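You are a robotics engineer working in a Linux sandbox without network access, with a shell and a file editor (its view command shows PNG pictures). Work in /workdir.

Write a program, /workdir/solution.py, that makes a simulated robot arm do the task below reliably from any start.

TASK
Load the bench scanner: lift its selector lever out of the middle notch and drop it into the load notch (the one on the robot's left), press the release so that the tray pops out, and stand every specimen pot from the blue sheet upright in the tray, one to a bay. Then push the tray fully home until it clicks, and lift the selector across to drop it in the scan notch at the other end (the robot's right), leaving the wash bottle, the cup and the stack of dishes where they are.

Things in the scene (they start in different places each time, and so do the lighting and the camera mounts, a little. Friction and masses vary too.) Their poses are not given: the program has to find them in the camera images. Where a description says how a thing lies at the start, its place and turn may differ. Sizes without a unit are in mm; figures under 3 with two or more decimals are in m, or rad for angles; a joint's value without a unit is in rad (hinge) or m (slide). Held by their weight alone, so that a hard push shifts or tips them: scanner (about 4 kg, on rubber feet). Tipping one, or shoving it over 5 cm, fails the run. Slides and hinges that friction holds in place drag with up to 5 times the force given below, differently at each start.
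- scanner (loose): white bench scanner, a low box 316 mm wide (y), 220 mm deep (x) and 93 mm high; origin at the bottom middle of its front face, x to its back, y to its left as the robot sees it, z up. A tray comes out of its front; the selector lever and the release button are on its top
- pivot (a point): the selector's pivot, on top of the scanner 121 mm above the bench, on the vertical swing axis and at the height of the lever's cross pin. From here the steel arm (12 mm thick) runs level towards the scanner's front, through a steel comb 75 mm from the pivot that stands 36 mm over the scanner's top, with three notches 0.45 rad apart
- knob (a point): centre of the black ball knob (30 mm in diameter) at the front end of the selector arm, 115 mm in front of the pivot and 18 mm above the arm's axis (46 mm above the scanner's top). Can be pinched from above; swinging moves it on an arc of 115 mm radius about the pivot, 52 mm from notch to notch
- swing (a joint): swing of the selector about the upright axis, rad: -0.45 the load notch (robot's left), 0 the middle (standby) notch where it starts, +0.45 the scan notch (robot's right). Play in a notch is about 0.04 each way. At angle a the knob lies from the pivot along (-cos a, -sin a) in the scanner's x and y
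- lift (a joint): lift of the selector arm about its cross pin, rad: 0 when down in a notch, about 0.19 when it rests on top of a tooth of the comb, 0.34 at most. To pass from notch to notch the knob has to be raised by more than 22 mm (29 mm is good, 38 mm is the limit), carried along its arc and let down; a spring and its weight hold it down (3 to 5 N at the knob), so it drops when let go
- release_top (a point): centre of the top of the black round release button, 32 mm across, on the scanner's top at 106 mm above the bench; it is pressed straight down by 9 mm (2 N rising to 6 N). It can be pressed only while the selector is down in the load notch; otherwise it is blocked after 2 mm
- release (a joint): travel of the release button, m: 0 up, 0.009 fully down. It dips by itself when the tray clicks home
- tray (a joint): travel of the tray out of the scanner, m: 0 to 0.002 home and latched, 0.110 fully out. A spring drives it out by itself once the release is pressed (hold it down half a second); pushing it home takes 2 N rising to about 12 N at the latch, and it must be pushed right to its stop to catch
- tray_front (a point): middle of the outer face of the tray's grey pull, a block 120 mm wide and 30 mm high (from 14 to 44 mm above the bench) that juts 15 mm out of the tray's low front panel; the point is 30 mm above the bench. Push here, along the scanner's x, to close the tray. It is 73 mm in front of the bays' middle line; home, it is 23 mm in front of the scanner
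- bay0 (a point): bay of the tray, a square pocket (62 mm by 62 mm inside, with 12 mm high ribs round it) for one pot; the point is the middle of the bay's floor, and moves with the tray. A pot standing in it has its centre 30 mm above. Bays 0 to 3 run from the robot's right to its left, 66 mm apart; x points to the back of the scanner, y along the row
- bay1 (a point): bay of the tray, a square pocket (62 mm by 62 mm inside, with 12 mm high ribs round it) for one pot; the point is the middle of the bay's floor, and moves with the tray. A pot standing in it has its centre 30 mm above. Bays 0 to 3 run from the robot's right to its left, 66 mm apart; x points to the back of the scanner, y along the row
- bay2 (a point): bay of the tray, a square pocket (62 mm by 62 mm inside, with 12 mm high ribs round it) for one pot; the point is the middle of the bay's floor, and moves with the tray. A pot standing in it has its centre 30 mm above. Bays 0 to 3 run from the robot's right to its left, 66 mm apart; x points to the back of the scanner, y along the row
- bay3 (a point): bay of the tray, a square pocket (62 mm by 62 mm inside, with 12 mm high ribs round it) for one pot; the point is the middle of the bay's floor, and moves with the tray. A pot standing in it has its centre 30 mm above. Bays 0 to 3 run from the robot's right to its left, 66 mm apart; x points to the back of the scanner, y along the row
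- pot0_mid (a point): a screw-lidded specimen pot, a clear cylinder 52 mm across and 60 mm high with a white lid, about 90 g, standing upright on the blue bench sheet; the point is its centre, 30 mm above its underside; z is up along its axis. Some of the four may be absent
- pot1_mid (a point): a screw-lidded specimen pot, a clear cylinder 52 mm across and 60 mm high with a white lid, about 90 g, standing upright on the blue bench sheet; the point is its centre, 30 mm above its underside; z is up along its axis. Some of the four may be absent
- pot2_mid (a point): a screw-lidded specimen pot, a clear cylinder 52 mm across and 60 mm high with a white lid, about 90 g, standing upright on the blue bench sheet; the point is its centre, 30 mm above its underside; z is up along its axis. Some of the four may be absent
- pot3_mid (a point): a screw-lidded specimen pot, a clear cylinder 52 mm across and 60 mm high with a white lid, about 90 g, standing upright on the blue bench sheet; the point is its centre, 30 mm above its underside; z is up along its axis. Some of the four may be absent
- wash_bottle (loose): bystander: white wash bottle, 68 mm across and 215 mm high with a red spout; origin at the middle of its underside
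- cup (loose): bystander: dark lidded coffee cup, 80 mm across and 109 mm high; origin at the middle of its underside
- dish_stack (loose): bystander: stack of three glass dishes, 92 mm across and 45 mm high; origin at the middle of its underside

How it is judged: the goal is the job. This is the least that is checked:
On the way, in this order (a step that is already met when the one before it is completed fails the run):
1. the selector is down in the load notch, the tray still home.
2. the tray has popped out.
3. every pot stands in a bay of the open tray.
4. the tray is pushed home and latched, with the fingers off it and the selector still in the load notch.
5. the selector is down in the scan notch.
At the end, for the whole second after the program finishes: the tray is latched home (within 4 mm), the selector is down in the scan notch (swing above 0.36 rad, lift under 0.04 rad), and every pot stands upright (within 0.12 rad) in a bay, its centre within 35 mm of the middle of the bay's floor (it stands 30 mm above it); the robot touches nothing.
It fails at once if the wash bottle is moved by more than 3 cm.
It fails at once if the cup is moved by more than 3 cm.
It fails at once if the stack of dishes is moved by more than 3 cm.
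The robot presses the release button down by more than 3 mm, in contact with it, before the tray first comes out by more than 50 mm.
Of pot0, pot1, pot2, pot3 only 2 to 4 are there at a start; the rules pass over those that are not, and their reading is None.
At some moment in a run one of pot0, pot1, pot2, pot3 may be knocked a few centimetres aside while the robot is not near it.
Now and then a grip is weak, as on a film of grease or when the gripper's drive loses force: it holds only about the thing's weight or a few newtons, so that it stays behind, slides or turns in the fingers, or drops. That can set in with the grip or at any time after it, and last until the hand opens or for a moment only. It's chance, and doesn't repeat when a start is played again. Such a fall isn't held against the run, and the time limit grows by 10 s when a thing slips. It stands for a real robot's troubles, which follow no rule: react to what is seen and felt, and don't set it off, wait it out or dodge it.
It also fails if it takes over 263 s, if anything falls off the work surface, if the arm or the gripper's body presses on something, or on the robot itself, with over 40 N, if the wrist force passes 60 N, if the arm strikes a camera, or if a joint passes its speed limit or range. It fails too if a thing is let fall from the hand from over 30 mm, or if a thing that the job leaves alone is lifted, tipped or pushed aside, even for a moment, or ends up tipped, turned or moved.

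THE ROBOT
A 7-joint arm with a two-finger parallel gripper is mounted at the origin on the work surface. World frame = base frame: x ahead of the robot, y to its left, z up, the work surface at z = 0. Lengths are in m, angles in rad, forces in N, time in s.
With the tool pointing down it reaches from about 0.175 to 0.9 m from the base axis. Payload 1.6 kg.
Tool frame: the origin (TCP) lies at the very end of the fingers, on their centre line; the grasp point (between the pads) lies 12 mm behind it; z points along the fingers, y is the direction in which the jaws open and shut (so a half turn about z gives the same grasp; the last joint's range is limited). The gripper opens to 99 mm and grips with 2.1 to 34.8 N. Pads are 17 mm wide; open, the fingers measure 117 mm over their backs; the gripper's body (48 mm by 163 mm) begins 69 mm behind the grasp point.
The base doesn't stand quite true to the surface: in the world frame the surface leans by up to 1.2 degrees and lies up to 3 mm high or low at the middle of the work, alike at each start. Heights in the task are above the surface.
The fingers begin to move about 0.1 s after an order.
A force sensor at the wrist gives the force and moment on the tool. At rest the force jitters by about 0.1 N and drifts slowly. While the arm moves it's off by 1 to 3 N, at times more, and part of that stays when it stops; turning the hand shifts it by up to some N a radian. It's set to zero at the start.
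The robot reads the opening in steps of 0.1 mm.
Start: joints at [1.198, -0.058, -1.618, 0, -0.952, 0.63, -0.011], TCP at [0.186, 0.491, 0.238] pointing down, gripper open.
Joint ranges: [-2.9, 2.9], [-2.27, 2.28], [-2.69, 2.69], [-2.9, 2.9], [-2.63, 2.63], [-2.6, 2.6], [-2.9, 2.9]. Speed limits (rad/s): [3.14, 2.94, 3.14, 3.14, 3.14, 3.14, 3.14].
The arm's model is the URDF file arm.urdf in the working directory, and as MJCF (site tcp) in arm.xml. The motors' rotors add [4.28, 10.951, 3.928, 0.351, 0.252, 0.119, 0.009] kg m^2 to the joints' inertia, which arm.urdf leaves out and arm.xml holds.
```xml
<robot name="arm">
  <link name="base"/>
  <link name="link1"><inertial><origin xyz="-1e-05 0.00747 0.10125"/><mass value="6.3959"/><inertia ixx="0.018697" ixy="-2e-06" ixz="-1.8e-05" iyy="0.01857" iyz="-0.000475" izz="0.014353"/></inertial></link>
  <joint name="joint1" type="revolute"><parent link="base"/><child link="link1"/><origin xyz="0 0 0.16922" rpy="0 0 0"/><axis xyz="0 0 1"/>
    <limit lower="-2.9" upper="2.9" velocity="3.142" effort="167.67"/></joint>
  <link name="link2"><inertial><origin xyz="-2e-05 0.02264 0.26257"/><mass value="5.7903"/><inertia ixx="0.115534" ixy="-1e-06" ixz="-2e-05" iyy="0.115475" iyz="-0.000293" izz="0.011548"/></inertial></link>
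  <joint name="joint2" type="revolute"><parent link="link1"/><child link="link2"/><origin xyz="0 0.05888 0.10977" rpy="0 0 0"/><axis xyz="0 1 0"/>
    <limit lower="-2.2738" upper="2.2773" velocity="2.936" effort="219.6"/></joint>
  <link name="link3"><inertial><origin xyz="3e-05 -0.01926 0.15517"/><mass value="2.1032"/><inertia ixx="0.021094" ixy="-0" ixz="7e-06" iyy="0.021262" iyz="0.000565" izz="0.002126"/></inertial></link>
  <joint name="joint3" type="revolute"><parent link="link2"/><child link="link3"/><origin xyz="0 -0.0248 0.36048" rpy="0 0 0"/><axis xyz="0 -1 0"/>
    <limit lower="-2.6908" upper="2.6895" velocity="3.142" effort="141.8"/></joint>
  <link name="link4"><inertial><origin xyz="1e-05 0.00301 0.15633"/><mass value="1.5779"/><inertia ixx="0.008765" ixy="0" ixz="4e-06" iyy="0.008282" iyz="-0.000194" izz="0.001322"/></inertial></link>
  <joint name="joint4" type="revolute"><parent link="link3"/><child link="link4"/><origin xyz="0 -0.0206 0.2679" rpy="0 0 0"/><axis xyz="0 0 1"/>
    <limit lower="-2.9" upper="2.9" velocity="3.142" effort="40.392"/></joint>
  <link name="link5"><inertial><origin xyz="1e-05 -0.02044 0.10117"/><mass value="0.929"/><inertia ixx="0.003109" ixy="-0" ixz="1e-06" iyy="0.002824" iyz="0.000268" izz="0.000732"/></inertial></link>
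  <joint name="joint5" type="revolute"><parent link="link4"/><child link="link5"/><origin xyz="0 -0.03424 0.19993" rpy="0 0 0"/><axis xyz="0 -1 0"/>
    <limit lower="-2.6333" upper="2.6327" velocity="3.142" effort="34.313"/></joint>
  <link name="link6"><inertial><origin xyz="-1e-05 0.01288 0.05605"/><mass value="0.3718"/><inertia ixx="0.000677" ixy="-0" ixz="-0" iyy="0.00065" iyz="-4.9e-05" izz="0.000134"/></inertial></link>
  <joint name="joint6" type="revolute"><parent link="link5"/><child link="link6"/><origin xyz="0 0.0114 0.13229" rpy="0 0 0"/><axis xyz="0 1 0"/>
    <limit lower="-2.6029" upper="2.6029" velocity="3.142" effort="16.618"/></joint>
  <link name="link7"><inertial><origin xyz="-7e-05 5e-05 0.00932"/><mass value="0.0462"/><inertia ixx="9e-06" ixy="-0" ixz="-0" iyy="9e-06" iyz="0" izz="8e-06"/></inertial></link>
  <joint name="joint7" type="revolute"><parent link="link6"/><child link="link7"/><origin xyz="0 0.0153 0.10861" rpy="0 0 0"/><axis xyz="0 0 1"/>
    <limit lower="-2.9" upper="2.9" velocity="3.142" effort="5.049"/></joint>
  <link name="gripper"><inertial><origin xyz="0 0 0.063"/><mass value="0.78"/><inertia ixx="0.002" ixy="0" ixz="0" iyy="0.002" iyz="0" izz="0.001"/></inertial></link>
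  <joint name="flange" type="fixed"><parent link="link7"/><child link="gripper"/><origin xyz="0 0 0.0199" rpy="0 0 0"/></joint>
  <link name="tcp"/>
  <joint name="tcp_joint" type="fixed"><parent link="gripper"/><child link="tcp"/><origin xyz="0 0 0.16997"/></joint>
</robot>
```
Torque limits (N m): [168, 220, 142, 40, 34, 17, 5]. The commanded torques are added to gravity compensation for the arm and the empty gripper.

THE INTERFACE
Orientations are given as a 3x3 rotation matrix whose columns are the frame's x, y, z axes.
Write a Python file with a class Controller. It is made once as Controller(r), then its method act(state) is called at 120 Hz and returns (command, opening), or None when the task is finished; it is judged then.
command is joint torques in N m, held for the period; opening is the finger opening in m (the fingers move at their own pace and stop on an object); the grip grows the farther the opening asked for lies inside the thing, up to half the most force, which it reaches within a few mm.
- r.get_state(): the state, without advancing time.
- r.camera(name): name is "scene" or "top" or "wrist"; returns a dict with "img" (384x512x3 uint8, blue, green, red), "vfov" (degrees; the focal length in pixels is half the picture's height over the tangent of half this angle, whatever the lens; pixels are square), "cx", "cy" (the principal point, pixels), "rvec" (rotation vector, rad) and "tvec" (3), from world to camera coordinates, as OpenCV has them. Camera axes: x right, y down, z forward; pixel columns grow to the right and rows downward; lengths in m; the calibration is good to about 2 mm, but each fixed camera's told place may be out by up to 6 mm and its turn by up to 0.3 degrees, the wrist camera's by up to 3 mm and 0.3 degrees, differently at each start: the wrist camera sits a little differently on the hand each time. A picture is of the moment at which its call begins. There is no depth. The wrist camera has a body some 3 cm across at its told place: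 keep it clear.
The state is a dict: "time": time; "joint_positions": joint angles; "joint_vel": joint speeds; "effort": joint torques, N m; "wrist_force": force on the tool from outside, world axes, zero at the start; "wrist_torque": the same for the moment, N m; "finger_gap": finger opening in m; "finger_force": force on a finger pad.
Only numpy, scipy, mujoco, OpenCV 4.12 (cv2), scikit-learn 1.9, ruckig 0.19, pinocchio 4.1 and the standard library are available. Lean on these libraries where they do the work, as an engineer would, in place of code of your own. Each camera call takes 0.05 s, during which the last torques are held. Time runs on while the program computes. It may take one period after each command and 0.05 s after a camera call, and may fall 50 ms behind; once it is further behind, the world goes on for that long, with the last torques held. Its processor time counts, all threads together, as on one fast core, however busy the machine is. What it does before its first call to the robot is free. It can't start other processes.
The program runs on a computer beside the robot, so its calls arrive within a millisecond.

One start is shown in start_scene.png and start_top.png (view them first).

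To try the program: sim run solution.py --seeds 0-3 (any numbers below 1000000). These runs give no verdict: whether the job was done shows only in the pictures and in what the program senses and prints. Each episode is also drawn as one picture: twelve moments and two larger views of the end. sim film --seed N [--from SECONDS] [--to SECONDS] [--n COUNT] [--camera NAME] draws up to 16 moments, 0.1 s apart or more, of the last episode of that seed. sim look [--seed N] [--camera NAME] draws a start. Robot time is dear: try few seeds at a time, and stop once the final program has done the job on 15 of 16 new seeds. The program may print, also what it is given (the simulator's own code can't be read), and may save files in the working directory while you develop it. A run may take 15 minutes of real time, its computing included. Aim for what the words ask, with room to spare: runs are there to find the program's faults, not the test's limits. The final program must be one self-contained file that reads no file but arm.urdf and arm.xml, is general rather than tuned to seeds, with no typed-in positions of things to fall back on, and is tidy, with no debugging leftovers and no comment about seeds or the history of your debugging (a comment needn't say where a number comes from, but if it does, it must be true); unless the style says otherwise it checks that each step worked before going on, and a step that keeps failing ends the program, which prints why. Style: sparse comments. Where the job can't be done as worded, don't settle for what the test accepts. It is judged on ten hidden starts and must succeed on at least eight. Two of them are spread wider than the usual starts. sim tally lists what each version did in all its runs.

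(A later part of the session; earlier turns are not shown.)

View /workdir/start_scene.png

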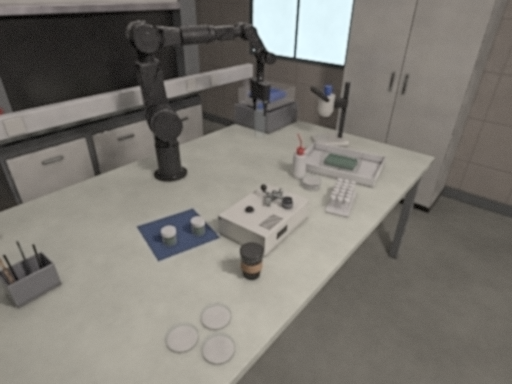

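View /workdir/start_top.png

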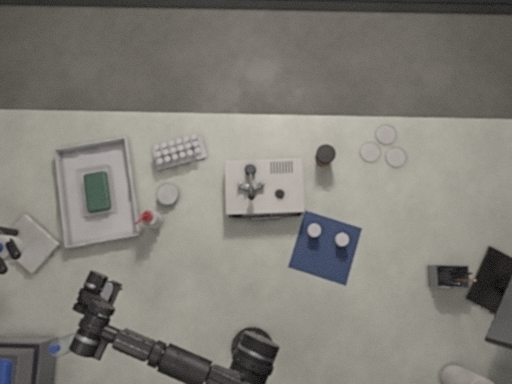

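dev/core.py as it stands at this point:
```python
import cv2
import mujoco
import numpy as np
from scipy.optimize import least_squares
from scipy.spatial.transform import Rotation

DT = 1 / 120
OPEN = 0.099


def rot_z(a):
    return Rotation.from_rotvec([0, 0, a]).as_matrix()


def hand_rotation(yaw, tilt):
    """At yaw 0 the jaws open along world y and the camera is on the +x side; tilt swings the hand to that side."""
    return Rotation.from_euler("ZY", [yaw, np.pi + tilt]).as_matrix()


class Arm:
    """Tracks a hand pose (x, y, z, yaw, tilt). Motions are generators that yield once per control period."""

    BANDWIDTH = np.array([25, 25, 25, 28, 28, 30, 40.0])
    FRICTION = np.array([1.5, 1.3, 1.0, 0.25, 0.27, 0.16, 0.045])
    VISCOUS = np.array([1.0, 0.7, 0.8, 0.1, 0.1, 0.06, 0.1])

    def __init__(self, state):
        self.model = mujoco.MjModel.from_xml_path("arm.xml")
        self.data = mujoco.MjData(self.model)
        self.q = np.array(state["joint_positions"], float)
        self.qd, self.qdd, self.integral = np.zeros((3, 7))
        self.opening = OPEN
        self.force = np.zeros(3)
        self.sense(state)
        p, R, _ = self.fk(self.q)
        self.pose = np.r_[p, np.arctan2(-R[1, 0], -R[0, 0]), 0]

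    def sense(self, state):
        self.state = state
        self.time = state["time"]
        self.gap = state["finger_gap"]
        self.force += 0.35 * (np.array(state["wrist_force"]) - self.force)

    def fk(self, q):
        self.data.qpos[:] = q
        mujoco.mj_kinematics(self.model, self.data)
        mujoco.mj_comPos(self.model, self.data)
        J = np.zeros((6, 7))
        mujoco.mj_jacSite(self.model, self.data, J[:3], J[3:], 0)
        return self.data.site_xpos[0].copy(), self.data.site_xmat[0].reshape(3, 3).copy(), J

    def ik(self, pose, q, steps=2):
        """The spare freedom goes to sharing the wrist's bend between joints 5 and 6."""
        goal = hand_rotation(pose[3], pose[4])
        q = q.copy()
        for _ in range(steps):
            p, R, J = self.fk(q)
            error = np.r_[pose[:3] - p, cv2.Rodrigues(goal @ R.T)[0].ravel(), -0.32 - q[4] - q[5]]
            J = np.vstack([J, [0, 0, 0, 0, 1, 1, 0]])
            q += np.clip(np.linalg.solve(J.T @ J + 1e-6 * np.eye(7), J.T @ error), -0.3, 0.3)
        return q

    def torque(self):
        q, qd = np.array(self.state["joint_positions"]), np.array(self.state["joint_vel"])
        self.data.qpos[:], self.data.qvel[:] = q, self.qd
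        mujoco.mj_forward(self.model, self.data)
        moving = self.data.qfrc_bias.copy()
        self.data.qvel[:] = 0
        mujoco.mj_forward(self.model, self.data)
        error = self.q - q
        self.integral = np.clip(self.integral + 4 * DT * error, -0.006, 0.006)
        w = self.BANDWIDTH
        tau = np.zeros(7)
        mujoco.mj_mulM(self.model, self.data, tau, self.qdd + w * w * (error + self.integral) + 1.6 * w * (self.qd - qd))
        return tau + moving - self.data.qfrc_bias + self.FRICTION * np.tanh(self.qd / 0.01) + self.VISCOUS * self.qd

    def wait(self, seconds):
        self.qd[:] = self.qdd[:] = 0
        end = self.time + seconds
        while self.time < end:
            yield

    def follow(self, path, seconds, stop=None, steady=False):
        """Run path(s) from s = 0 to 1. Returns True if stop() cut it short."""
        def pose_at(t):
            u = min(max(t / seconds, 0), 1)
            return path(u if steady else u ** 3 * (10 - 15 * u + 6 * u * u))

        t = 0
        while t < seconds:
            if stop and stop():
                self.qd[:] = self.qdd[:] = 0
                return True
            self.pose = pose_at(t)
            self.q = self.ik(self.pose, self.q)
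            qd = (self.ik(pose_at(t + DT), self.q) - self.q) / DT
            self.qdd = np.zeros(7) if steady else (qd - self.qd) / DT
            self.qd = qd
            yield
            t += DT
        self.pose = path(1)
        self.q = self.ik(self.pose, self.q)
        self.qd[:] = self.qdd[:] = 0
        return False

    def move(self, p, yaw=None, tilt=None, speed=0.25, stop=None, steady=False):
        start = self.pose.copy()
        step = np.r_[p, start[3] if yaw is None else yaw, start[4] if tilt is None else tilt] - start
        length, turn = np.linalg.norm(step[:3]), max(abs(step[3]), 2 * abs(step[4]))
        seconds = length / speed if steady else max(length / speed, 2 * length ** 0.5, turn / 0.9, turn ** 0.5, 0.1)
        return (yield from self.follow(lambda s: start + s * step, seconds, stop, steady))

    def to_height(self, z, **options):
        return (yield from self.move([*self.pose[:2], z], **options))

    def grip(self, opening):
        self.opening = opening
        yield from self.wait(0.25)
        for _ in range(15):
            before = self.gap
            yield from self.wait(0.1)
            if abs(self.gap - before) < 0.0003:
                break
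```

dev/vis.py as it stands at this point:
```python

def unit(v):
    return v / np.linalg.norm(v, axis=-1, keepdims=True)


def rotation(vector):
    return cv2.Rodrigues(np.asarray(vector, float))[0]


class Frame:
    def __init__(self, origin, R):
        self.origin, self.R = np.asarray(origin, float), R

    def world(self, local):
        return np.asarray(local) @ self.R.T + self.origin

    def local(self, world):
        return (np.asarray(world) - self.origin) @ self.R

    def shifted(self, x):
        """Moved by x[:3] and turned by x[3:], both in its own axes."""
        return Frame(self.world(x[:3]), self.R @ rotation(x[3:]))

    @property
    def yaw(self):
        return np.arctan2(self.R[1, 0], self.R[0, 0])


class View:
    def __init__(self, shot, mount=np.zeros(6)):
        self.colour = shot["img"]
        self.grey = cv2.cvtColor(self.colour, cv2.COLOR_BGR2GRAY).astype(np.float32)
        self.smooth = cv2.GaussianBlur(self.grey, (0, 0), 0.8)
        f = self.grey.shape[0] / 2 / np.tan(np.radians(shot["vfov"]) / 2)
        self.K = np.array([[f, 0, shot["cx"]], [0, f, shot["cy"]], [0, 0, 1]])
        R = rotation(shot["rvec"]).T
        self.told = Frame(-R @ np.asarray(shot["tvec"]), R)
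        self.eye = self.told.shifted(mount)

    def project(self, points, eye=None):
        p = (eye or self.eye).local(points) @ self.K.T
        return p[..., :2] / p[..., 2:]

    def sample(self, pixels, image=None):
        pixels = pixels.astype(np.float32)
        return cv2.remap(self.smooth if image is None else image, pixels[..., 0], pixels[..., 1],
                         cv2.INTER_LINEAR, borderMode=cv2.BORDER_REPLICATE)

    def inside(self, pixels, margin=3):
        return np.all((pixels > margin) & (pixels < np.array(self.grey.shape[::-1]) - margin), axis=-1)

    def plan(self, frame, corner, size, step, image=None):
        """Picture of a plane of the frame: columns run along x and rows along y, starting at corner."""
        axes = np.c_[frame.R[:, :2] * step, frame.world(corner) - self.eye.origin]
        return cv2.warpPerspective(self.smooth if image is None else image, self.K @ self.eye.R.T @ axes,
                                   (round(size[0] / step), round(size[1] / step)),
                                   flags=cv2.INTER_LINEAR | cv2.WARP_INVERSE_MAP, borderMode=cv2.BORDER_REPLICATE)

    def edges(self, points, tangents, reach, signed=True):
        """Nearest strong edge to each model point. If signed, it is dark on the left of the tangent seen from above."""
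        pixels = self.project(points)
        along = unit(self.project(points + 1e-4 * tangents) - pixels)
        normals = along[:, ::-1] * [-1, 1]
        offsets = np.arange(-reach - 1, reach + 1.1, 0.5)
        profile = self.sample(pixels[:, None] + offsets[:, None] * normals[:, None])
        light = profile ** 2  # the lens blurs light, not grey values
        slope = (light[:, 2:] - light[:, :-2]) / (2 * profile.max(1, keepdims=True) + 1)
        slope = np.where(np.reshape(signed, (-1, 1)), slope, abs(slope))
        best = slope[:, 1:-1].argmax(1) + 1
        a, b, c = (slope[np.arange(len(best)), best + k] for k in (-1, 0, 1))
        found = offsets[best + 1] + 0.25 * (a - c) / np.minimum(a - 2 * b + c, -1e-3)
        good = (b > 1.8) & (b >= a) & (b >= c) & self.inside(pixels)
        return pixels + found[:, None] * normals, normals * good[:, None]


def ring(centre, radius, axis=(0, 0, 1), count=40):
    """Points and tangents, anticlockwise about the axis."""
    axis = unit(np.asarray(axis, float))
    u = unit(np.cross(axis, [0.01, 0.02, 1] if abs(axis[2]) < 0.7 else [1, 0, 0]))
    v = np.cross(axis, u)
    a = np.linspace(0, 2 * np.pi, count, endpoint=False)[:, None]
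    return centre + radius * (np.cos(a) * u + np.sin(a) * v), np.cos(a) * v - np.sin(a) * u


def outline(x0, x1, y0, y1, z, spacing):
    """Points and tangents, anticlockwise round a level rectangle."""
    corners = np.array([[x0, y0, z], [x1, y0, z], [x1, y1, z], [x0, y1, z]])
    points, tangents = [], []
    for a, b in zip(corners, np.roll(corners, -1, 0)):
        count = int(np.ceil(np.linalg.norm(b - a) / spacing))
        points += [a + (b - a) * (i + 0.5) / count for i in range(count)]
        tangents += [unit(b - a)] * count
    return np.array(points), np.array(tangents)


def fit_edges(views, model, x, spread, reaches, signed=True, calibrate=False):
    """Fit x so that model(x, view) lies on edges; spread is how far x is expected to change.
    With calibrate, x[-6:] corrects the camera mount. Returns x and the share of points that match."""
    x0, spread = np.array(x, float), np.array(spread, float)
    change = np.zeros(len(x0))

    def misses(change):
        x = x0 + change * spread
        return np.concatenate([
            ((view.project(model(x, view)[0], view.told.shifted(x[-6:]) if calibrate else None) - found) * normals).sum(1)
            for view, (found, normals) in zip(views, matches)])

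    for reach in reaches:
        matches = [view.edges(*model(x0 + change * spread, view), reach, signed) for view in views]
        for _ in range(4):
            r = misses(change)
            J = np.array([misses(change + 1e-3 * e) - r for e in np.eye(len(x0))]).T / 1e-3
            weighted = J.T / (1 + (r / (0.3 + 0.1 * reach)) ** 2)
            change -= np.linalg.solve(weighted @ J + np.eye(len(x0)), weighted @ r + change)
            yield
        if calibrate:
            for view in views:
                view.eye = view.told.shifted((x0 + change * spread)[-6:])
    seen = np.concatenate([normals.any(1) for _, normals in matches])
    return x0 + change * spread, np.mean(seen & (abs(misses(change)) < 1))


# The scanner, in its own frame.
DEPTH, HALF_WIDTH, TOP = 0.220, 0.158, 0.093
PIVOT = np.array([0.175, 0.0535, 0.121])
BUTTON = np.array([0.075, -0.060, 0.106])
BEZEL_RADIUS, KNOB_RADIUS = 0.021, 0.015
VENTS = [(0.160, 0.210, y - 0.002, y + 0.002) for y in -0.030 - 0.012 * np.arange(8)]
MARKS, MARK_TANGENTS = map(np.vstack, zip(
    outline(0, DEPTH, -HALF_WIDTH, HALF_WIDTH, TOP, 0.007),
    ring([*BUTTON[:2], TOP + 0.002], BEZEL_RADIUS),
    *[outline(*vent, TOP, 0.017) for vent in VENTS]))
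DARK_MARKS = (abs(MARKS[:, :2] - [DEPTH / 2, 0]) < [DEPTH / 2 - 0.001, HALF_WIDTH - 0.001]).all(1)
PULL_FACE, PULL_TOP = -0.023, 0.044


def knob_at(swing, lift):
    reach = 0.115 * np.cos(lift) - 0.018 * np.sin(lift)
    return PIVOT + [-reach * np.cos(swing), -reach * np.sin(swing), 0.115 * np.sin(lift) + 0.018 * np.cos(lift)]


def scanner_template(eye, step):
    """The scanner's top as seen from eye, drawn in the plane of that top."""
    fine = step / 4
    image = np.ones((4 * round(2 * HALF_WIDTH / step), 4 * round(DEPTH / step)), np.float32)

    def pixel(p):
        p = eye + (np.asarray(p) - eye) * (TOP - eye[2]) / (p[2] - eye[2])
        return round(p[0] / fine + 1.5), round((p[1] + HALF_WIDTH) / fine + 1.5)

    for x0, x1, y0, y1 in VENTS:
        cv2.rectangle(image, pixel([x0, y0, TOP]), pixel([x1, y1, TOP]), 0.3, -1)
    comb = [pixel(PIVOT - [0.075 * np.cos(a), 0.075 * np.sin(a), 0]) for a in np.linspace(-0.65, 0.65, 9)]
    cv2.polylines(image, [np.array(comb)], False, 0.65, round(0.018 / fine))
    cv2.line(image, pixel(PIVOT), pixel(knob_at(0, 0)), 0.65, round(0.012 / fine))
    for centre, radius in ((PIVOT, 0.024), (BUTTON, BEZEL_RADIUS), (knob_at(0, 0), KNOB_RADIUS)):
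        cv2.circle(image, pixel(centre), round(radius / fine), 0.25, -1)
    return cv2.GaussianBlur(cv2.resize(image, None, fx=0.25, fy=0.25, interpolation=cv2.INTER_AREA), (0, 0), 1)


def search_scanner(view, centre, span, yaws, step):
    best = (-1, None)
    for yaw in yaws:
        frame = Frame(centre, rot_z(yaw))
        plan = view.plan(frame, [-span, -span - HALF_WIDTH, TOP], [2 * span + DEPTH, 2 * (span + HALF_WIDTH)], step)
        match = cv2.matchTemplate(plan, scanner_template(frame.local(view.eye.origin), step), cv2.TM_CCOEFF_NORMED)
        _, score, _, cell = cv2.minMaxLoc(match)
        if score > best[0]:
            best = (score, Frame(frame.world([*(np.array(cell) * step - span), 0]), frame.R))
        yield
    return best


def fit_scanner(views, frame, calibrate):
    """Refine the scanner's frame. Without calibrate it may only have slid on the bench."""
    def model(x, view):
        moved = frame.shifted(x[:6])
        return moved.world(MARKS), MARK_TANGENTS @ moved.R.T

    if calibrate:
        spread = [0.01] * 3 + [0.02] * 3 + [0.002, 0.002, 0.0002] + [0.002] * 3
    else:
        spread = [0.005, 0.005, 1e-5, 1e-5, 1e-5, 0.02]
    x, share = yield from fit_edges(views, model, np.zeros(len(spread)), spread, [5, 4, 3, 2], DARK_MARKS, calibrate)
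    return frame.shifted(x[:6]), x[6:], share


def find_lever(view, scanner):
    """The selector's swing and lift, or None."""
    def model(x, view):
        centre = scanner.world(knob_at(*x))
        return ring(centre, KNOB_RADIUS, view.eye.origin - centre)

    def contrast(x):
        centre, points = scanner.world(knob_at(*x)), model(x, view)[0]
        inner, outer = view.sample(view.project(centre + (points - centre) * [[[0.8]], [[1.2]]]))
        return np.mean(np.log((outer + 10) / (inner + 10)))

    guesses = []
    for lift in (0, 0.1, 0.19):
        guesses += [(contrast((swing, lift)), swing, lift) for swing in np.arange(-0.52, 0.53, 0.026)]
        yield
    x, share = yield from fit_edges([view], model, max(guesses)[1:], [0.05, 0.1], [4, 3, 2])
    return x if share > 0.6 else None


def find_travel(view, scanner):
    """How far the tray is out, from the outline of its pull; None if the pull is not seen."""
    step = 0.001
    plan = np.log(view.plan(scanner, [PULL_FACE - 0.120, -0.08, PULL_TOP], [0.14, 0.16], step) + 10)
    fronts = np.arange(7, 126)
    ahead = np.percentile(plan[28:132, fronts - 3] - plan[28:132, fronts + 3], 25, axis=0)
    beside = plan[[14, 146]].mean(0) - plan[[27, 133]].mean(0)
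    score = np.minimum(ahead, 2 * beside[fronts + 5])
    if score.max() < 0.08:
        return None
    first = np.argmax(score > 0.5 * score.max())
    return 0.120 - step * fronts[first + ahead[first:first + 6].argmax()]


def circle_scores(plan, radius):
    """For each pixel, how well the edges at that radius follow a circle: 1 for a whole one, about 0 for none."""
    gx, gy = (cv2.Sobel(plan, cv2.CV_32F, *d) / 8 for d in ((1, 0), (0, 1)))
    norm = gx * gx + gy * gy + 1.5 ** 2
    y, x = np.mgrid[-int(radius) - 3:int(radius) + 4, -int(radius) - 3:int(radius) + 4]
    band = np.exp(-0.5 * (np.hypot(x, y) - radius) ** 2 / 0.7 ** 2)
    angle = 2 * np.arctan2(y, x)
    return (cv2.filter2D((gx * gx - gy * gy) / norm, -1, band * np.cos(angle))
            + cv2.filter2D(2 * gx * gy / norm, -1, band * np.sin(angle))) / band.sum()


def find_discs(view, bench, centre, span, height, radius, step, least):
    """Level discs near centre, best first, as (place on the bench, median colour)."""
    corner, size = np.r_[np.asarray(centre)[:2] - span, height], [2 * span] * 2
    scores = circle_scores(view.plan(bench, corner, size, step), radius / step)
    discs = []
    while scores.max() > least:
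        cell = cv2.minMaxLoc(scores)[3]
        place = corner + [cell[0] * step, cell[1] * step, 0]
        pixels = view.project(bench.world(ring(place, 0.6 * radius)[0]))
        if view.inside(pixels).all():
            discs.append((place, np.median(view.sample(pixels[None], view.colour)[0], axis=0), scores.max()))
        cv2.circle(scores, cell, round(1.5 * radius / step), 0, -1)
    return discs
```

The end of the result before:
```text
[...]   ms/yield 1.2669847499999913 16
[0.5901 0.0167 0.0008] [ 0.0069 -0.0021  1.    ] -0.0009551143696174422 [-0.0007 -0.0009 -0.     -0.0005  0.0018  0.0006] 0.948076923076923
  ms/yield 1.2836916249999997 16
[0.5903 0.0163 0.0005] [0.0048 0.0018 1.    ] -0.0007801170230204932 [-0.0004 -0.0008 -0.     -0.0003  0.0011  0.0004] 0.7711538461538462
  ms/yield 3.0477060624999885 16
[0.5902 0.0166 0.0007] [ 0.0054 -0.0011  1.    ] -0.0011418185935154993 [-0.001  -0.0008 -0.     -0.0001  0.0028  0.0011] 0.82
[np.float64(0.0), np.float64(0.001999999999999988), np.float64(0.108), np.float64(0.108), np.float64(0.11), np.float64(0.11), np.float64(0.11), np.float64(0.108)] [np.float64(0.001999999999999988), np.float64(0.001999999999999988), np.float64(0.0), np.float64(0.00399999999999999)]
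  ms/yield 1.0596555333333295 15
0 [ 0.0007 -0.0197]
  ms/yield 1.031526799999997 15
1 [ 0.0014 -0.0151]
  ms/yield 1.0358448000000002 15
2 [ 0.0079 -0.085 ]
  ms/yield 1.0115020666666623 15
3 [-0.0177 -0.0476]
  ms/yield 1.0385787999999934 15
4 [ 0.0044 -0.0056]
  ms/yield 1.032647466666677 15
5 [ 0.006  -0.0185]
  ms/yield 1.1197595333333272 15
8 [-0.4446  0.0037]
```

```bash
cd /workdir && python - <<'E'
s=open('dev/core.py').read()
s=s.replace("""        t = 0
        while t < seconds:
""","""        start = self.time
        while (t := self.time - start) < seconds:
""").replace("""            qd = (self.ik(pose_at(t + DT), self.q) - self.q) / DT
            self.qdd = np.zeros(7) if steady else (qd - self.qd) / DT
            self.qd = qd
            yield
            t += DT
""","""            before, after = (self.ik(pose_at(t + d), self.q) for d in (-DT, DT))
            self.qd = (after - before) / (2 * DT)
            self.qdd = np.zeros(7) if steady else (after - 2 * self.q + before) / DT ** 2
            yield
""").replace("self.q = self.ik(self.pose, self.q)\n            before","self.q = self.ik(self.pose, self.q, 3)\n            before")
s=s.replace("""    def grip(self""",'''    def feels(self, limit, direction=None):
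        """A stop condition: the force has changed by more than limit since now."""
        rest = self.force.copy()
        if direction is None:
            return lambda: np.linalg.norm(self.force - rest) > limit
        return lambda: (self.force - rest) @ direction > limit

    def grip(self''')
open('dev/core.py','w').write(s)
E
cat > dev/task.py <<'E'
def find_sheet(view):
    """The blue sheet's outline on the bench."""
    step, corner = 0.004, np.array([0.1, -0.9, 0])
    plan = view.plan(Frame(np.zeros(3), np.eye(3)), corner, [0.9, 1.8], step, view.colour).astype(np.float32)
    blue = (plan[..., 0] > 1.25 * plan[..., 2] + 5) & (plan[..., 0] > 1.1 * plan[..., 1])
    contours = cv2.findContours(blue.astype(np.uint8), cv2.RETR_EXTERNAL, cv2.CHAIN_APPROX_SIMPLE)[0]
    if not contours:
        raise Failure("the blue sheet is not in sight")
    box = cv2.boxPoints(cv2.minAreaRect(max(contours, key=cv2.contourArea)))
    return corner + np.c_[box * step, np.zeros(4)]


def find_lids(view, bench, centre, span, height=POT_HEIGHT, step=0.0015):
    discs = find_discs(view, bench, centre, span, height, LID_RADIUS, step, 0.55)
    level = np.median(view.grey)
    return [place for place, colour, _ in discs if colour.min() > max(0.75 * level, 0.8 * colour.max())]


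def fit_lid(views, bench, place, spread, reaches=(4, 3, 2)):
    def model(x, view):
        return ring(bench.world(x), LID_RADIUS, bench.R[:, 2])

    return (yield from fit_edges(views, model, place, spread, reaches, False))


def distance_to(box, points):
    """Distance from points to a box (x0, x1, y0, y1, rounding, top); a disc is a box of no size with rounding."""
    x0, x1, y0, y1, rounding, _ = box
    x, y = points[..., 0], points[..., 1]
    return np.hypot(x - x.clip(x0, x1), y - y.clip(y0, y1)) - rounding


def disc(place, radius, top):
    return place[0], place[0], place[1], place[1], radius, top


def jaw_axis(yaw):
    return np.stack([-np.sin(yaw), np.cos(yaw)], axis=-1)


def plan_carry(start, goal, yaws, boxes):
    """The low and short way for a held pot: (a corner, by which the hand has turned; the height of the pot's base)."""
    grid = np.mgrid[-0.24:0.001:0.02, -0.34:0.141:0.02].reshape(2, -1).T
    corners = np.vstack([grid, (start + goal) / 2])[:, None]
    s = np.linspace(0, 1, 25)[:, None]
    path = np.concatenate([start + s * (corners - start), corners + s * (goal - corners)], axis=1)
    jaws = 0.031 * jaw_axis(np.r_[np.linspace(*yaws, 25), np.full(25, yaws[1])])
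    margin = np.minimum(0.007, 0.4 * np.linalg.norm(path - start, axis=-1) - 0.003)
    height = np.zeros(len(corners))
    for box in boxes:
        pot = (distance_to(box, path) < POT_RADIUS + margin).any(1)
        fingers = (np.minimum(distance_to(box, path + jaws), distance_to(box, path - jaws)) < 0.010 + margin).any(1)
        height = np.maximum(height, np.maximum(pot * box[5], fingers * (box[5] - GRASP)))
        yield
    best = np.argmin(np.linalg.norm(np.diff(path, axis=1), axis=-1).sum(1) + 10 * height)
    return corners[best, 0], height[best] + 0.013


class Controller:
    def __init__(self, r):
        cv2.setNumThreads(1)
        self.robot = r
        self.arm = Arm(r.get_state())
        self.mount = np.zeros(6)
        self.travel = 0
        self.steps = self.job()

    def act(self, state):
        self.arm.sense(state)
        try:
            next(self.steps)
        except StopIteration:
            return None
        except Failure as reason:
            print(f"Stopped at {self.arm.time:.0f} s: {reason}.")
            return None
        return self.arm.torque(), self.arm.opening

    def job(self):
        yield from self.survey()
        yield from self.select(LOAD, "load")
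        yield from self.release_tray()
        yield from self.load_pots()
        yield from self.close_tray()
        yield from self.select(SCAN, "scan")
        print(f"Done at {self.arm.time:.0f} s: {self.count} pots loaded, tray latched, selector in the scan notch.")

    # Places and yaws below are in the scanner's frame, whose z = 0 is the bench.

    @property
    def tip(self):
        return self.scanner.local(self.arm.pose[:3])

    def go(self, place, yaw=None, **options):
        yaw = None if yaw is None else self.scanner.yaw + yaw
        return (yield from self.arm.move(self.scanner.world(place), yaw, **options))

    def to_height(self, z, **options):
        return (yield from self.go([*self.tip[:2], z], **options))

    def fly(self, place, yaw):
        """Go there by way of a height that clears everything between."""
        way = np.linspace(self.tip, place, 30)
        clear = 0.185 if distance_to(SCANNER_BOX, way).min() < 0.03 else 0.125
        if self.tip[2] < clear - 0.005:
            yield from self.to_height(clear)
        yield from self.go([*place[:2], max(place[2], clear)], yaw)
        if place[2] < clear:
            yield from self.go(place)

    def picture(self, camera="wrist"):
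        yield from self.arm.wait(0.15)
        view = View(self.robot.camera(camera), self.mount if camera == "wrist" else np.zeros(6))
        yield
        return view

    def look(self, place, yaw, height, back=0.045):
        """A wrist picture of the place, with the fingertips that far back from it and at that height."""
        yield from self.fly([place[0] - back * np.cos(yaw), place[1] - back * np.sin(yaw), height], yaw)
        return (yield from self.picture())

    def survey(self):
        arm = self.arm
        top = yield from self.picture("top")
        score, self.scanner = yield from search_scanner(top, [0.5, 0, 0], 0.45, np.arange(-1.2, 1.21, 0.06), 0.005)
        if score < 0.4:
            raise Failure("the scanner is not in sight")
        yield from arm.to_height(0.33)
        views = [(yield from self.look([0.12, 0, 0], 0, 0.30, 0.02))]
        _, self.scanner = yield from search_scanner(views[0], self.scanner.origin, 0.04,
                                                    self.scanner.yaw + np.arange(-0.12, 0.121, 0.02), 0.002)
        for yaw in (-0.75, -1.75):
            views.append((yield from self.look([0.11, 0, 0], yaw, 0.25, 0.0)))
        self.scanner, self.mount, share = yield from fit_scanner(views, self.scanner, calibrate=True)
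        log('scanner', score, share, self.scanner.origin, self.scanner.yaw, self.scanner.R[:, 2], self.mount)
        if share < 0.4:
            raise Failure("the scanner's outline does not match the wrist pictures")

        sheet = self.scanner.local(find_sheet(top))
        self.sheet = sheet.mean(0)
        border = sheet[:, :2].astype(np.float32)
        yield
        self.loose = [lid for lid in find_lids(top, self.scanner, self.sheet, 0.25, step=0.003)
                      if cv2.pointPolygonTest(border, tuple(lid[:2]), True) > -0.01]
        self.count = len(self.loose)
        if not 1 <= self.count <= len(BAYS):
            raise Failure(f"{self.count} pots are seen on the sheet")
        yield
        discs = find_discs(top, self.scanner, self.sheet, 0.45, CUP_HEIGHT, CUP_RADIUS, 0.004, 0.6)
        self.cups = [disc(place, CUP_RADIUS + 0.006, CUP_HEIGHT) for place, colour, _ in discs
                     if colour.max() < 0.65 * np.median(top.grey)]
        log('pots', self.loose, 'cups', self.cups)

    def read_lever(self):
        for back in (0.01, -0.02):
            view = yield from self.look([0.10, 0.02, 0], 0, 0.22, back)
            frame, _, share = yield from fit_scanner([view], self.scanner, calibrate=False)
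            log('refit', share, self.scanner.local(frame.origin), frame.yaw - self.scanner.yaw)
            if share > 0.5 and np.linalg.norm(frame.origin - self.scanner.origin) > 0.001:
                self.scanner = frame
            lever = yield from find_lever(view, self.scanner)
            log('lever', lever)
            if lever is not None:
                swing, lift = lever
                seated = abs(NOTCHES - swing).min() < 0.06 and lift < 0.09
                return swing, 0 if seated else np.clip(lift, 0.09, 0.2)
        raise Failure("the selector's knob is not in sight")

    def select(self, notch, name):
        self.arm.opening = 0.06
        for attempt in range(5):
            swing, lift = yield from self.read_lever()
            if abs(swing - notch) < 0.06 and lift == 0:
                return
            if attempt < 4:
                yield from self.shift_lever(swing, lift, notch)
        raise Failure(f"the selector would not go into the {name} notch")

    def shift_lever(self, swing, lift, notch):
        arm = self.arm

        def pinch(swing, lift):
            return knob_at(swing, lift) - [0, 0, 0.011]

        def arc(start, end, seconds, stop):
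            def path(s):
                swing, lift = np.add(start, s * np.subtract(end, start))
                return np.r_[self.scanner.world(pinch(swing, lift)), self.scanner.yaw + swing, 0]
            return (yield from arm.follow(path, seconds, stop))

        yield from self.go(pinch(swing, lift) + [0, 0, 0.04], swing)
        if not (yield from self.go(pinch(swing, lift), stop=arm.feels(8))):
            yield from arm.grip(0.018)
            gap, strained = arm.gap, arm.feels(16)
            log('pinch', gap, arm.state['finger_force'])

            def lost():
                return arm.gap < max(gap - 0.002, 0.024) or strained()

            failed = ((yield from arc((swing, lift), (swing, RAISED), 0.8, lost))
                      or (yield from arc((swing, RAISED), (notch, RAISED), 0.7 + 1.3 * abs(notch - swing), lost)))
            log('carried', failed, arm.gap, arm.force)
            if not failed:
                yield from arc((notch, RAISED), (notch, 0.01), 0.9, arm.feels(10, UP))
            else:
                print("The knob slipped or caught; trying again.")
                if arm.gap > 0.024:
                    yield from self.to_height(pinch(0, 0)[2], speed=0.03, steady=True, stop=arm.feels(6, UP))
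        yield from arm.grip(0.06)

    def read_tray(self):
        view = yield from self.look([-0.06, 0, 0], 0, 0.21, 0.035)
        travel = find_travel(view, self.scanner)
        log('travel', travel)
        return travel

    def release_tray(self):
        arm = self.arm
        for force in (11, 15, 19):
            arm.opening = 0
            yield from self.fly(BUTTON + [0, 0, 0.08], 0)
            yield from self.go(BUTTON + [0, 0, 0.008])
            yield from arm.wait(0.1)
            yield from self.go(BUTTON - [0, 0, 0.018], speed=0.02, steady=True, stop=arm.feels(force, UP))
            log('pressed', self.tip, arm.force)
            yield from arm.wait(1.0)
            yield from self.to_height(0.185)
            arm.opening = OPEN
            travel = yield from self.read_tray()
            if travel is not None and travel > 0.097:
                self.travel = FULL_TRAVEL if travel > 0.104 else travel
                return
            yield from self.select(LOAD, "load")
        raise Failure("the tray would not come out")

    def bay(self, index):
        return np.array([PULL_FACE + 0.073 - self.travel, BAYS[index], BAY_FLOOR])

    def obstacles(self, apart_from):
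        t = self.travel
        lids = self.loose + [self.bay(i) + [0, 0, POT_HEIGHT] for i in self.filled]
        return ([SCANNER_BOX,
                 (-t, 0, -0.143, 0.143, 0, RIB_TOP),
                 (-t - 0.008, -t, -0.143, 0.143, 0, 0.05),
                 (PULL_FACE - t, -t, -0.06, 0.06, 0, PULL_TOP)] + self.cups
                + [disc(lid, POT_RADIUS, lid[2]) for lid in lids if np.linalg.norm((lid - apart_from)[:2]) > 0.03])

    def grasp_yaw(self, lid):
        """The turn of the hand that leaves most room round the fingers and the hand's body."""
        yaws = ROW_YAW + np.arange(-1.5, 2.0, 0.1)
        place = self.scanner.world(lid)
        yaws = yaws[abs(np.arctan2(place[1], place[0]) - self.scanner.yaw - yaws) < 2.6]
        tips = lid[2] - POT_HEIGHT + GRASP
        room = np.full(len(yaws), 0.015)
        for box in self.obstacles(lid):
            for offsets, radius, low in (([-0.041, 0.041], 0.010, tips), (np.linspace(-0.07, 0.07, 9), 0.028, tips + 0.075)):
                if box[5] > low - 0.006:
                    points = lid[:2] + np.reshape(offsets, (-1, 1, 1)) * jaw_axis(yaws)
                    room = np.minimum(room, distance_to(box, points).min(0) - radius)
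        return yaws[np.argmax(room - 0.002 * abs(yaws - ROW_YAW))]

    def load_pots(self):
        self.filled = set()
        for _ in range(self.count + 6):
            if not self.loose:
                break
            lid = min(self.loose, key=lambda lid: np.linalg.norm(lid[:2] - [-0.1, -0.1]))
            yield from self.load_pot(lid)
        view = yield from self.look(self.bay(0) * [1, 0, 0], 0, 0.21, 0.055)
        for lid in find_lids(view, self.scanner, self.bay(0) * [1, 0, 0], 0.2, BAY_FLOOR + POT_HEIGHT):
            log('in tray', (yield from fit_lid([view], self.scanner, lid, [0.003] * 3)))

    def load_pot(self, lid):
        arm = self.arm
        arm.opening = 0.076
        view = yield from self.look(lid, self.grasp_yaw(lid), 0.20)
        seen = find_lids(view, self.scanner, lid, 0.12)
        lid0 = lid
        self.loose = [l for l in self.loose if l is not lid]
        lid = min(seen, key=lambda l: np.linalg.norm(l - lid))
        lid, share = yield from fit_lid([view], self.scanner, lid, [0.003, 0.003, 0.001])
        log('lid', lid, share, lid - lid0)
        yaw = self.grasp_yaw(lid)
        yield from self.go(lid + [0, 0, 0.03], yaw)
        view = yield from self.picture()
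        log('near', (yield from fit_lid([view], self.scanner, lid, [0.003, 0.003, 0.003])))
        yield from self.to_height(GRASP, stop=arm.feels(6))
        yield from arm.grip(0.04)
        log('grip', arm.gap, arm.state['finger_force'], arm.force)
        index = max(set(range(4)) - self.filled)
        bay = self.bay(index)
        corner, height = yield from plan_carry(lid[:2], bay[:2], (yaw, ROW_YAW), self.obstacles(lid))
        log('plan', yaw, corner, height)
        yield from self.to_height(height + GRASP)
        view = yield from self.picture()
        log('held', arm.gap, arm.state['finger_force'], arm.force, (yield from fit_lid([view], self.scanner, self.tip + [0, 0, POT_HEIGHT - GRASP], [0.003] * 3))[0] - self.tip)
        yield from self.go([*corner, height + GRASP], ROW_YAW, speed=0.15)
        yield from self.go([*bay[:2], height + GRASP], speed=0.15)
        view = yield from self.picture()
        log('held', arm.gap, arm.state['finger_force'], arm.force, (yield from fit_lid([view], self.scanner, self.tip + [0, 0, POT_HEIGHT - GRASP], [0.003] * 3))[0] - self.tip)
        yield from self.to_height(GRASP, speed=0.02, steady=True, stop=arm.feels(3, UP))
        log('down', self.tip, arm.force)
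        yield from arm.grip(0.068)
        self.filled.add(index)

    def close_tray(self):
        arm = self.arm
        inward = self.scanner.R[:, 0]
        for force in (21, 25, 29):
            arm.opening = 0
            start = PULL_FACE - FULL_TRAVEL - 0.025
            yield from self.fly([start, 0, 0.125], 0)
            yield from self.to_height(0.022, stop=arm.feels(8))
            yield from arm.wait(0.1)
            rest, pushed = arm.force.copy(), arm.feels(force, -inward)
            home = PULL_FACE - PAD_HALF_WIDTH
            if not (yield from self.go([home - 0.010, 0, 0.022], speed=0.06, stop=pushed)):
                yield from self.go([home + 0.010, 0, 0.022], speed=0.012, steady=True, stop=pushed)
            log('pushed', self.tip, arm.force - rest)
            yield from arm.wait(0.5)
            log('pushed', self.tip, arm.force - rest)
            yield from self.go(self.tip - [0.02, 0, 0])
            yield from arm.wait(0.3)
            log('back', self.tip, arm.force - rest)
            yield from self.to_height(0.185)
            arm.opening = OPEN
            travel = yield from self.read_tray()
            if travel is not None and travel < 0.02:
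                return
        raise Failure("the tray would not latch")
E
python - <<'E'
s=open('/workdir/dev/vis.py').read()
s=s.replace("PULL_FACE, PULL_TOP = -0.023, 0.044\n","""SCANNER_BOX = (0, DEPTH, -HALF_WIDTH, HALF_WIDTH, 0, TOP)
NOTCHES = LOAD, STANDBY, SCAN = np.array([-0.45, 0, 0.45])
RAISED = 0.265
PULL_FACE, PULL_TOP, FULL_TRAVEL = -0.023, 0.044, 0.110
BAYS, BAY_FLOOR, RIB_TOP = 0.066 * (np.arange(4) - 1.5), 0.012, 0.024
ROW_YAW = -np.pi / 2  # jaws across the row of bays

POT_RADIUS, LID_RADIUS, POT_HEIGHT = 0.026, 0.0255, 0.060
GRASP = 0.034  # fingertips above a pot's base
CUP_RADIUS, CUP_HEIGHT = 0.040, 0.109
""")
open('/workdir/dev/vis.py','w').write(s)
s=open('/workdir/dev/core.py').read()
s=s.replace("OPEN = 0.099\n","OPEN, PAD_HALF_WIDTH = 0.099, 0.0085\nUP = np.array([0, 0, 1.0])\n\n\nclass Failure(Exception):\n    pass\n")
open('/workdir/dev/core.py','w').write(s)
E
cat > dev/hook.py <<'E'

import pickle, os
np.set_printoptions(precision=4, suppress=True, linewidth=250, legacy='1.25')
_C = []
def _f(a):
    if isinstance(a,(float,np.floating)): return round(float(a),4)
    if isinstance(a,(list,tuple)): return [_f(x) for x in a]
    return a
def log(*a): print('%.1f' % _C[0].arm.time, *[_f(x) for x in a])
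class _R:
    def __init__(s, r): s.r = r; s.pics = []
    def get_state(s): return s.r.get_state()
    def camera(s, n):
        c = s.r.camera(n); d = dict(c); C = _C[0]; d.update(name=n, t=C.arm.time, pose=C.arm.pose.copy(), mount=C.mount, gap=C.arm.gap, S=(C.scanner.origin, C.scanner.R) if hasattr(C, 'scanner') else None); s.pics.append(d); return c
_Base = Controller
class Controller(_Base):
    def __init__(s, r):
        _C[:] = [s]; s.L = []; super().__init__(_R(r))
    def act(s, st):
        try: out = super().act(st)
        except Exception:
            import traceback; print(traceback.format_exc()); out = None
        a = s.arm
        s.L.append(np.r_[a.time, a.pose, a.force, a.gap, st['finger_force'], a.opening, a.q - st['joint_positions']])
        if out is None or (a.time > 262 and len(s.L) % 120 == 0):
            name = 'dev/runs/%08x.pkl' % (int(s.robot.pics[0]['img'].astype(int).sum()))
            pickle.dump((s.robot.pics, np.array(s.L)), open(name, 'wb')); print(name)
        return out
E
mkdir -p dev/runs; cat > dev/build.sh <<'E'
cd /workdir; cat dev/core.py dev/vis.py dev/task.py > dev/lib.py; cat dev/lib.py dev/hook.py > dev/run.py
E
sh dev/build.sh; time sim run dev/run.py --seeds 0-1
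```

```text
seed 0: ran (75.35 s)
  peaks (forces smoothed over 0.04 s; joint_speed as a share of its limit): {'wrist_N': 17.77, 'joint_speed': 0.54}
  printed:
    6.8 scanner 0.8413 0.8885 [0.5904 0.0166 0.0004] -0.0012 [ 0.0029 -0.0008  1.    ] [-0.0006 -0.0007 -0.     -0.0001  0.0017  0.0008]
    6.8 pots [array([-0.1751, -0.2733,  0.06  ]), array([-0.0611, -0.1863,  0.06  ]), array([-0.0791, -0.3063,  0.06  ]), array([-0.1721, -0.1593,  0.06  ])] cups [[0.1699, 0.1699, -0.2303, -0.2303, 0.046, 0.109]]
    9.1 refit 0.9269 [-0.     -0.0001  0.    ] -0.0003
    9.2 lever [ 0.0038 -0.0115]
    10.6 pinch 0.029 17.4
    12.7 carried False 0.029 [-0.0324 -2.5681 -3.8786]
    15.7 refit 0.9115 [ 0.     -0.0001 -0.    ] 0.0
    15.8 lever [-0.4477 -0.0011]
    17.9 pressed [ 0.075  -0.06    0.0957] [ 1.5699 -3.0869 12.4683]
    20.6 travel 0.109
    22.9 lid [-0.1696 -0.1587  0.0604] 1.0 [0.0025 0.0006 0.0004]
    23.9 near [array([-0.1699, -0.1585,  0.0603]), 1.0]
    24.7 grip 0.0517 17.3953 [-0.7058 -6.6701  0.9366]
    24.8 plan -1.7708 [-0.1148 -0.0298] 0.063
    25.6 held 0.0517 17.3924 [-0.7412 -6.6724 -0.8781] [-0.0006  0.0008  0.0255]
    27.8 held 0.0517 17.3925 [-0.1535 -6.4781 -0.7997] [-0.      0.0018  0.0243]
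    30.4 down [-0.06    0.099   0.0457] [-0.195  -6.8143  2.4442]
    32.7 lid [-0.0586 -0.1855  0.0604] 1.0 [0.0025 0.0008 0.0004]
    33.7 near [array([-0.0589, -0.1854,  0.06  ]), 0.925]
    34.5 grip 0.0517 17.3935 [ 0.2351 -6.4634  0.8952]
    34.6 plan -1.5708 [-0.0593 -0.0763] 0.037
    35.3 held 0.0517 17.3924 [-0.1932 -6.3924 -1.012 ] [-0.0005  0.001   0.0244]
    37.1 held 0.0517 17.3998 [-0.1176 -6.6836 -0.8911] [-0.0009 -0.0013  0.0248]
    38.0 down [-0.06    0.033   0.0518] [-0.5432 -5.7125  2.7134]
    40.5 lid [-0.1734 -0.2727  0.0603] 1.0 [0.0017 0.0006 0.0003]
    41.5 near [array([-0.1738, -0.2723,  0.0599]), 1.0]
    42.4 grip 0.0517 17.3948 [ 0.2449 -6.6606  0.6044]
    42.4 plan -1.5708 [-0.08 -0.18] 0.037
    43.1 held 0.0517 17.3918 [-0.0911 -6.4326 -1.2196] [-0.0007  0.0012  0.0249]
    45.3 held 0.0517 17.3921 [-0.0604 -6.6652 -1.4837] [-0.0009  0.0011  0.0249]
    46.6 down [-0.06   -0.033   0.0457] [-0.2623 -6.5581  2.6764]
    48.9 lid [-0.0762 -0.3077  0.0604] 1.0 [ 0.0029 -0.0014  0.0004]
    49.9 near [array([-0.0765, -0.3071,  0.0594]), 0.975]
    50.7 grip 0.0517 17.3943 [ 0.2492 -6.3151  0.6978]
    50.8 plan -1.5708 [-0.0681 -0.2034] 0.037
    51.5 held 0.0517 17.3922 [-0.1841 -6.4037 -1.1966] [-0.0006  0.0015  0.0243]
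    53.2 held 0.0517 17.3922 [-0.1083 -6.6203 -0.9252] [-0.0006  0.0015  0.0243]
    54.5 down [-0.06  -0.099  0.046] [-0.2547 -6.2049  2.8524]
    57.5 in tray [array([-0.0624, -0.0282,  0.0718]), 1.0]
    57.6 in tray [array([-0.0597,  0.0344,  0.0721]), 1.0]
    57.7 in tray [array([-0.06  , -0.0989,  0.0717]), 0.925]
    57.8 in tray [array([-0.0604,  0.0996,  0.0705]), 0.9]
    62.8 pushed [-0.0215 -0.      0.022 ] [-16.9018   4.2858   5.0804]
    63.3 pushed [-0.0215 -0.      0.022 ] [-14.6733   5.3929   6.8066]
    63.9 back [-0.0415 -0.      0.022 ] [ 0.0562  0.0202 -0.0558]
    65.4 travel 0.002
    66.6 refit 0.9154 [-0.     -0.0001 -0.    ] -0.0001
    66.8 lever [-0.447  0.   ]
    68.3 pinch 0.029 17.4002
    71.0 carried False 0.029 [ 6.3096  0.7699 -7.2084]
    73.9 refit 0.9115 [-0.     -0.0001 -0.    ] -0.0003
    74.0 lever [ 0.4513 -0.0294]
    Done at 74 s: 4 pots loaded, tray latched, selector in the scan notch.
    dev/runs/0411a90f.pkl
seed 1: ran (69.57 s)
  peaks (forces smoothed over 0.04 s; joint_speed as a share of its limit): {'wrist_N': 20.19, 'joint_speed': 0.54}
  printed:
    6.5 scanner 0.8099 0.8154 [ 0.5905  0.0862 -0.0001] 0.2262 [ 0.004  -0.0022  1.    ] [ 0.002  -0.0004 -0.     -0.      0.0006  0.    ]
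    6.5 pots [array([-0.0295, -0.31  ,  0.06  ]), array([-0.1585, -0.406 ,  0.06  ]), array([-0.1285, -0.304 ,  0.06  ])] cups [[0.0845, 0.0845, -0.361, -0.361, 0.046, 0.109]]
    8.8 refit 0.7654 [ 0. -0. -0.] 0.0002
    9.0 lever [-0.0277 -0.0084]
    10.4 pinch 0.029 17.3999
    12.4 carried False 0.029 [-5.6526  0.8478 -3.7896]
    15.4 refit 0.7769 [-0.      0.0001 -0.    ] -0.0004
    15.5 lever [-0.4481  0.0049]
    17.6 pressed [ 0.075  -0.06    0.0963] [-3.0313 -1.2798 12.0399]
    20.3 travel 0.109
    22.3 lid [-0.1266 -0.3165  0.0603] 1.0 [ 0.0018 -0.0124  0.0003]
    23.4 near [array([-0.1268, -0.3164,  0.0607]), 0.975]
    24.2 grip 0.0517 17.3953 [-3.2826  2.6407  0.905 ]
    24.2 plan -1.5708 [-0.08 -0.2 ] 0.037
    24.9 held 0.0517 17.392 [-3.3502  2.735  -0.9495] [-0.0002  0.0005  0.0256]
    28.1 held 0.0517 17.3918 [-3.2618  2.6478 -0.655 ] [ 0.0003 -0.0001  0.0265]
    29.4 down [-0.06    0.099   0.0453] [-4.1322  2.8511  4.1408]
    32.2 lid [-0.0269 -0.3231  0.0599] 1.0 [ 0.0025 -0.0131 -0.0001]
    33.2 near [array([-0.0274, -0.3228,  0.0592]), 1.0]
    34.1 grip 0.0517 17.3976 [-3.3465  1.3415  1.1137]
    34.1 plan -0.9708 [-0.06 -0.08] 0.037
    34.8 held 0.0517 17.396 [-3.4484  1.1872 -1.0904] [-0.0007  0.0007  0.0248]
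    37.5 held 0.0517 17.3955 [-3.3353  2.5251 -1.1087] [-0.0004  0.0004  0.0253]
    38.8 down [-0.06    0.033   0.0458] [-3.6762  3.2862  3.2154]
    41.8 lid [-0.1561 -0.4171  0.0601] 1.0 [ 0.0023 -0.011   0.0001]
    42.8 near [array([-0.1564, -0.4169,  0.0604]), 0.925]
    43.6 grip 0.0517 17.3949 [-3.3046  2.7297  0.9319]
    43.7 plan -1.5708 [-0.08 -0.18] 0.037
    44.4 held 0.0517 17.392 [-3.5486  2.7461 -0.9685] [-0.0003  0.0011  0.0253]
    47.4 held 0.0517 17.3915 [-3.5422  2.4598 -0.803 ] [-0.0003  0.0009  0.0256]
    48.7 down [-0.06   -0.033   0.0453] [-4.2785  2.5706  3.6565]
    51.7 in tray [array([-0.0601, -0.0328,  0.0713]), 1.0]
    51.8 in tray [array([-0.0602,  0.0334,  0.0702]), 1.0]
    51.9 in tray [array([-0.0552, -0.0868,  0.0738]), 0.45]
    52.0 in tray [array([-0.063 ,  0.103 ,  0.0706]), 0.825]
    57.0 pushed [-0.0215 -0.      0.022 ] [-15.249  -11.5404   6.9124]
    57.5 pushed [-0.0215 -0.      0.022 ] [-12.929  -11.1902   8.6529]
    58.1 back [-0.0415 -0.      0.022 ] [ 0.0103  0.0514 -0.0835]
    59.6 travel 0.002
    60.8 refit 0.7769 [-0.0001  0.0001 -0.    ] -0.0004
    61.0 lever [-0.4478  0.0047]
    62.5 pinch 0.029 17.3998
    65.2 carried False 0.029 [ 2.8425  2.9212 -7.1567]
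    68.1 refit 0.7462 [-0.0001  0.0001 -0.    ] -0.0005
    68.3 lever [ 0.4495 -0.0299]
    Done at 68 s: 3 pots loaded, tray latched, selector in the scan notch.
    dev/runs/04962c89.pkl
seed 0 drawn, picture: /workdir/pics/film_4_0.png
seed 1 drawn, picture: /workdir/pics/film_4_1.png
2 run

real	0m53.063s
user	0m0.020s
sys	0m0.005s
```

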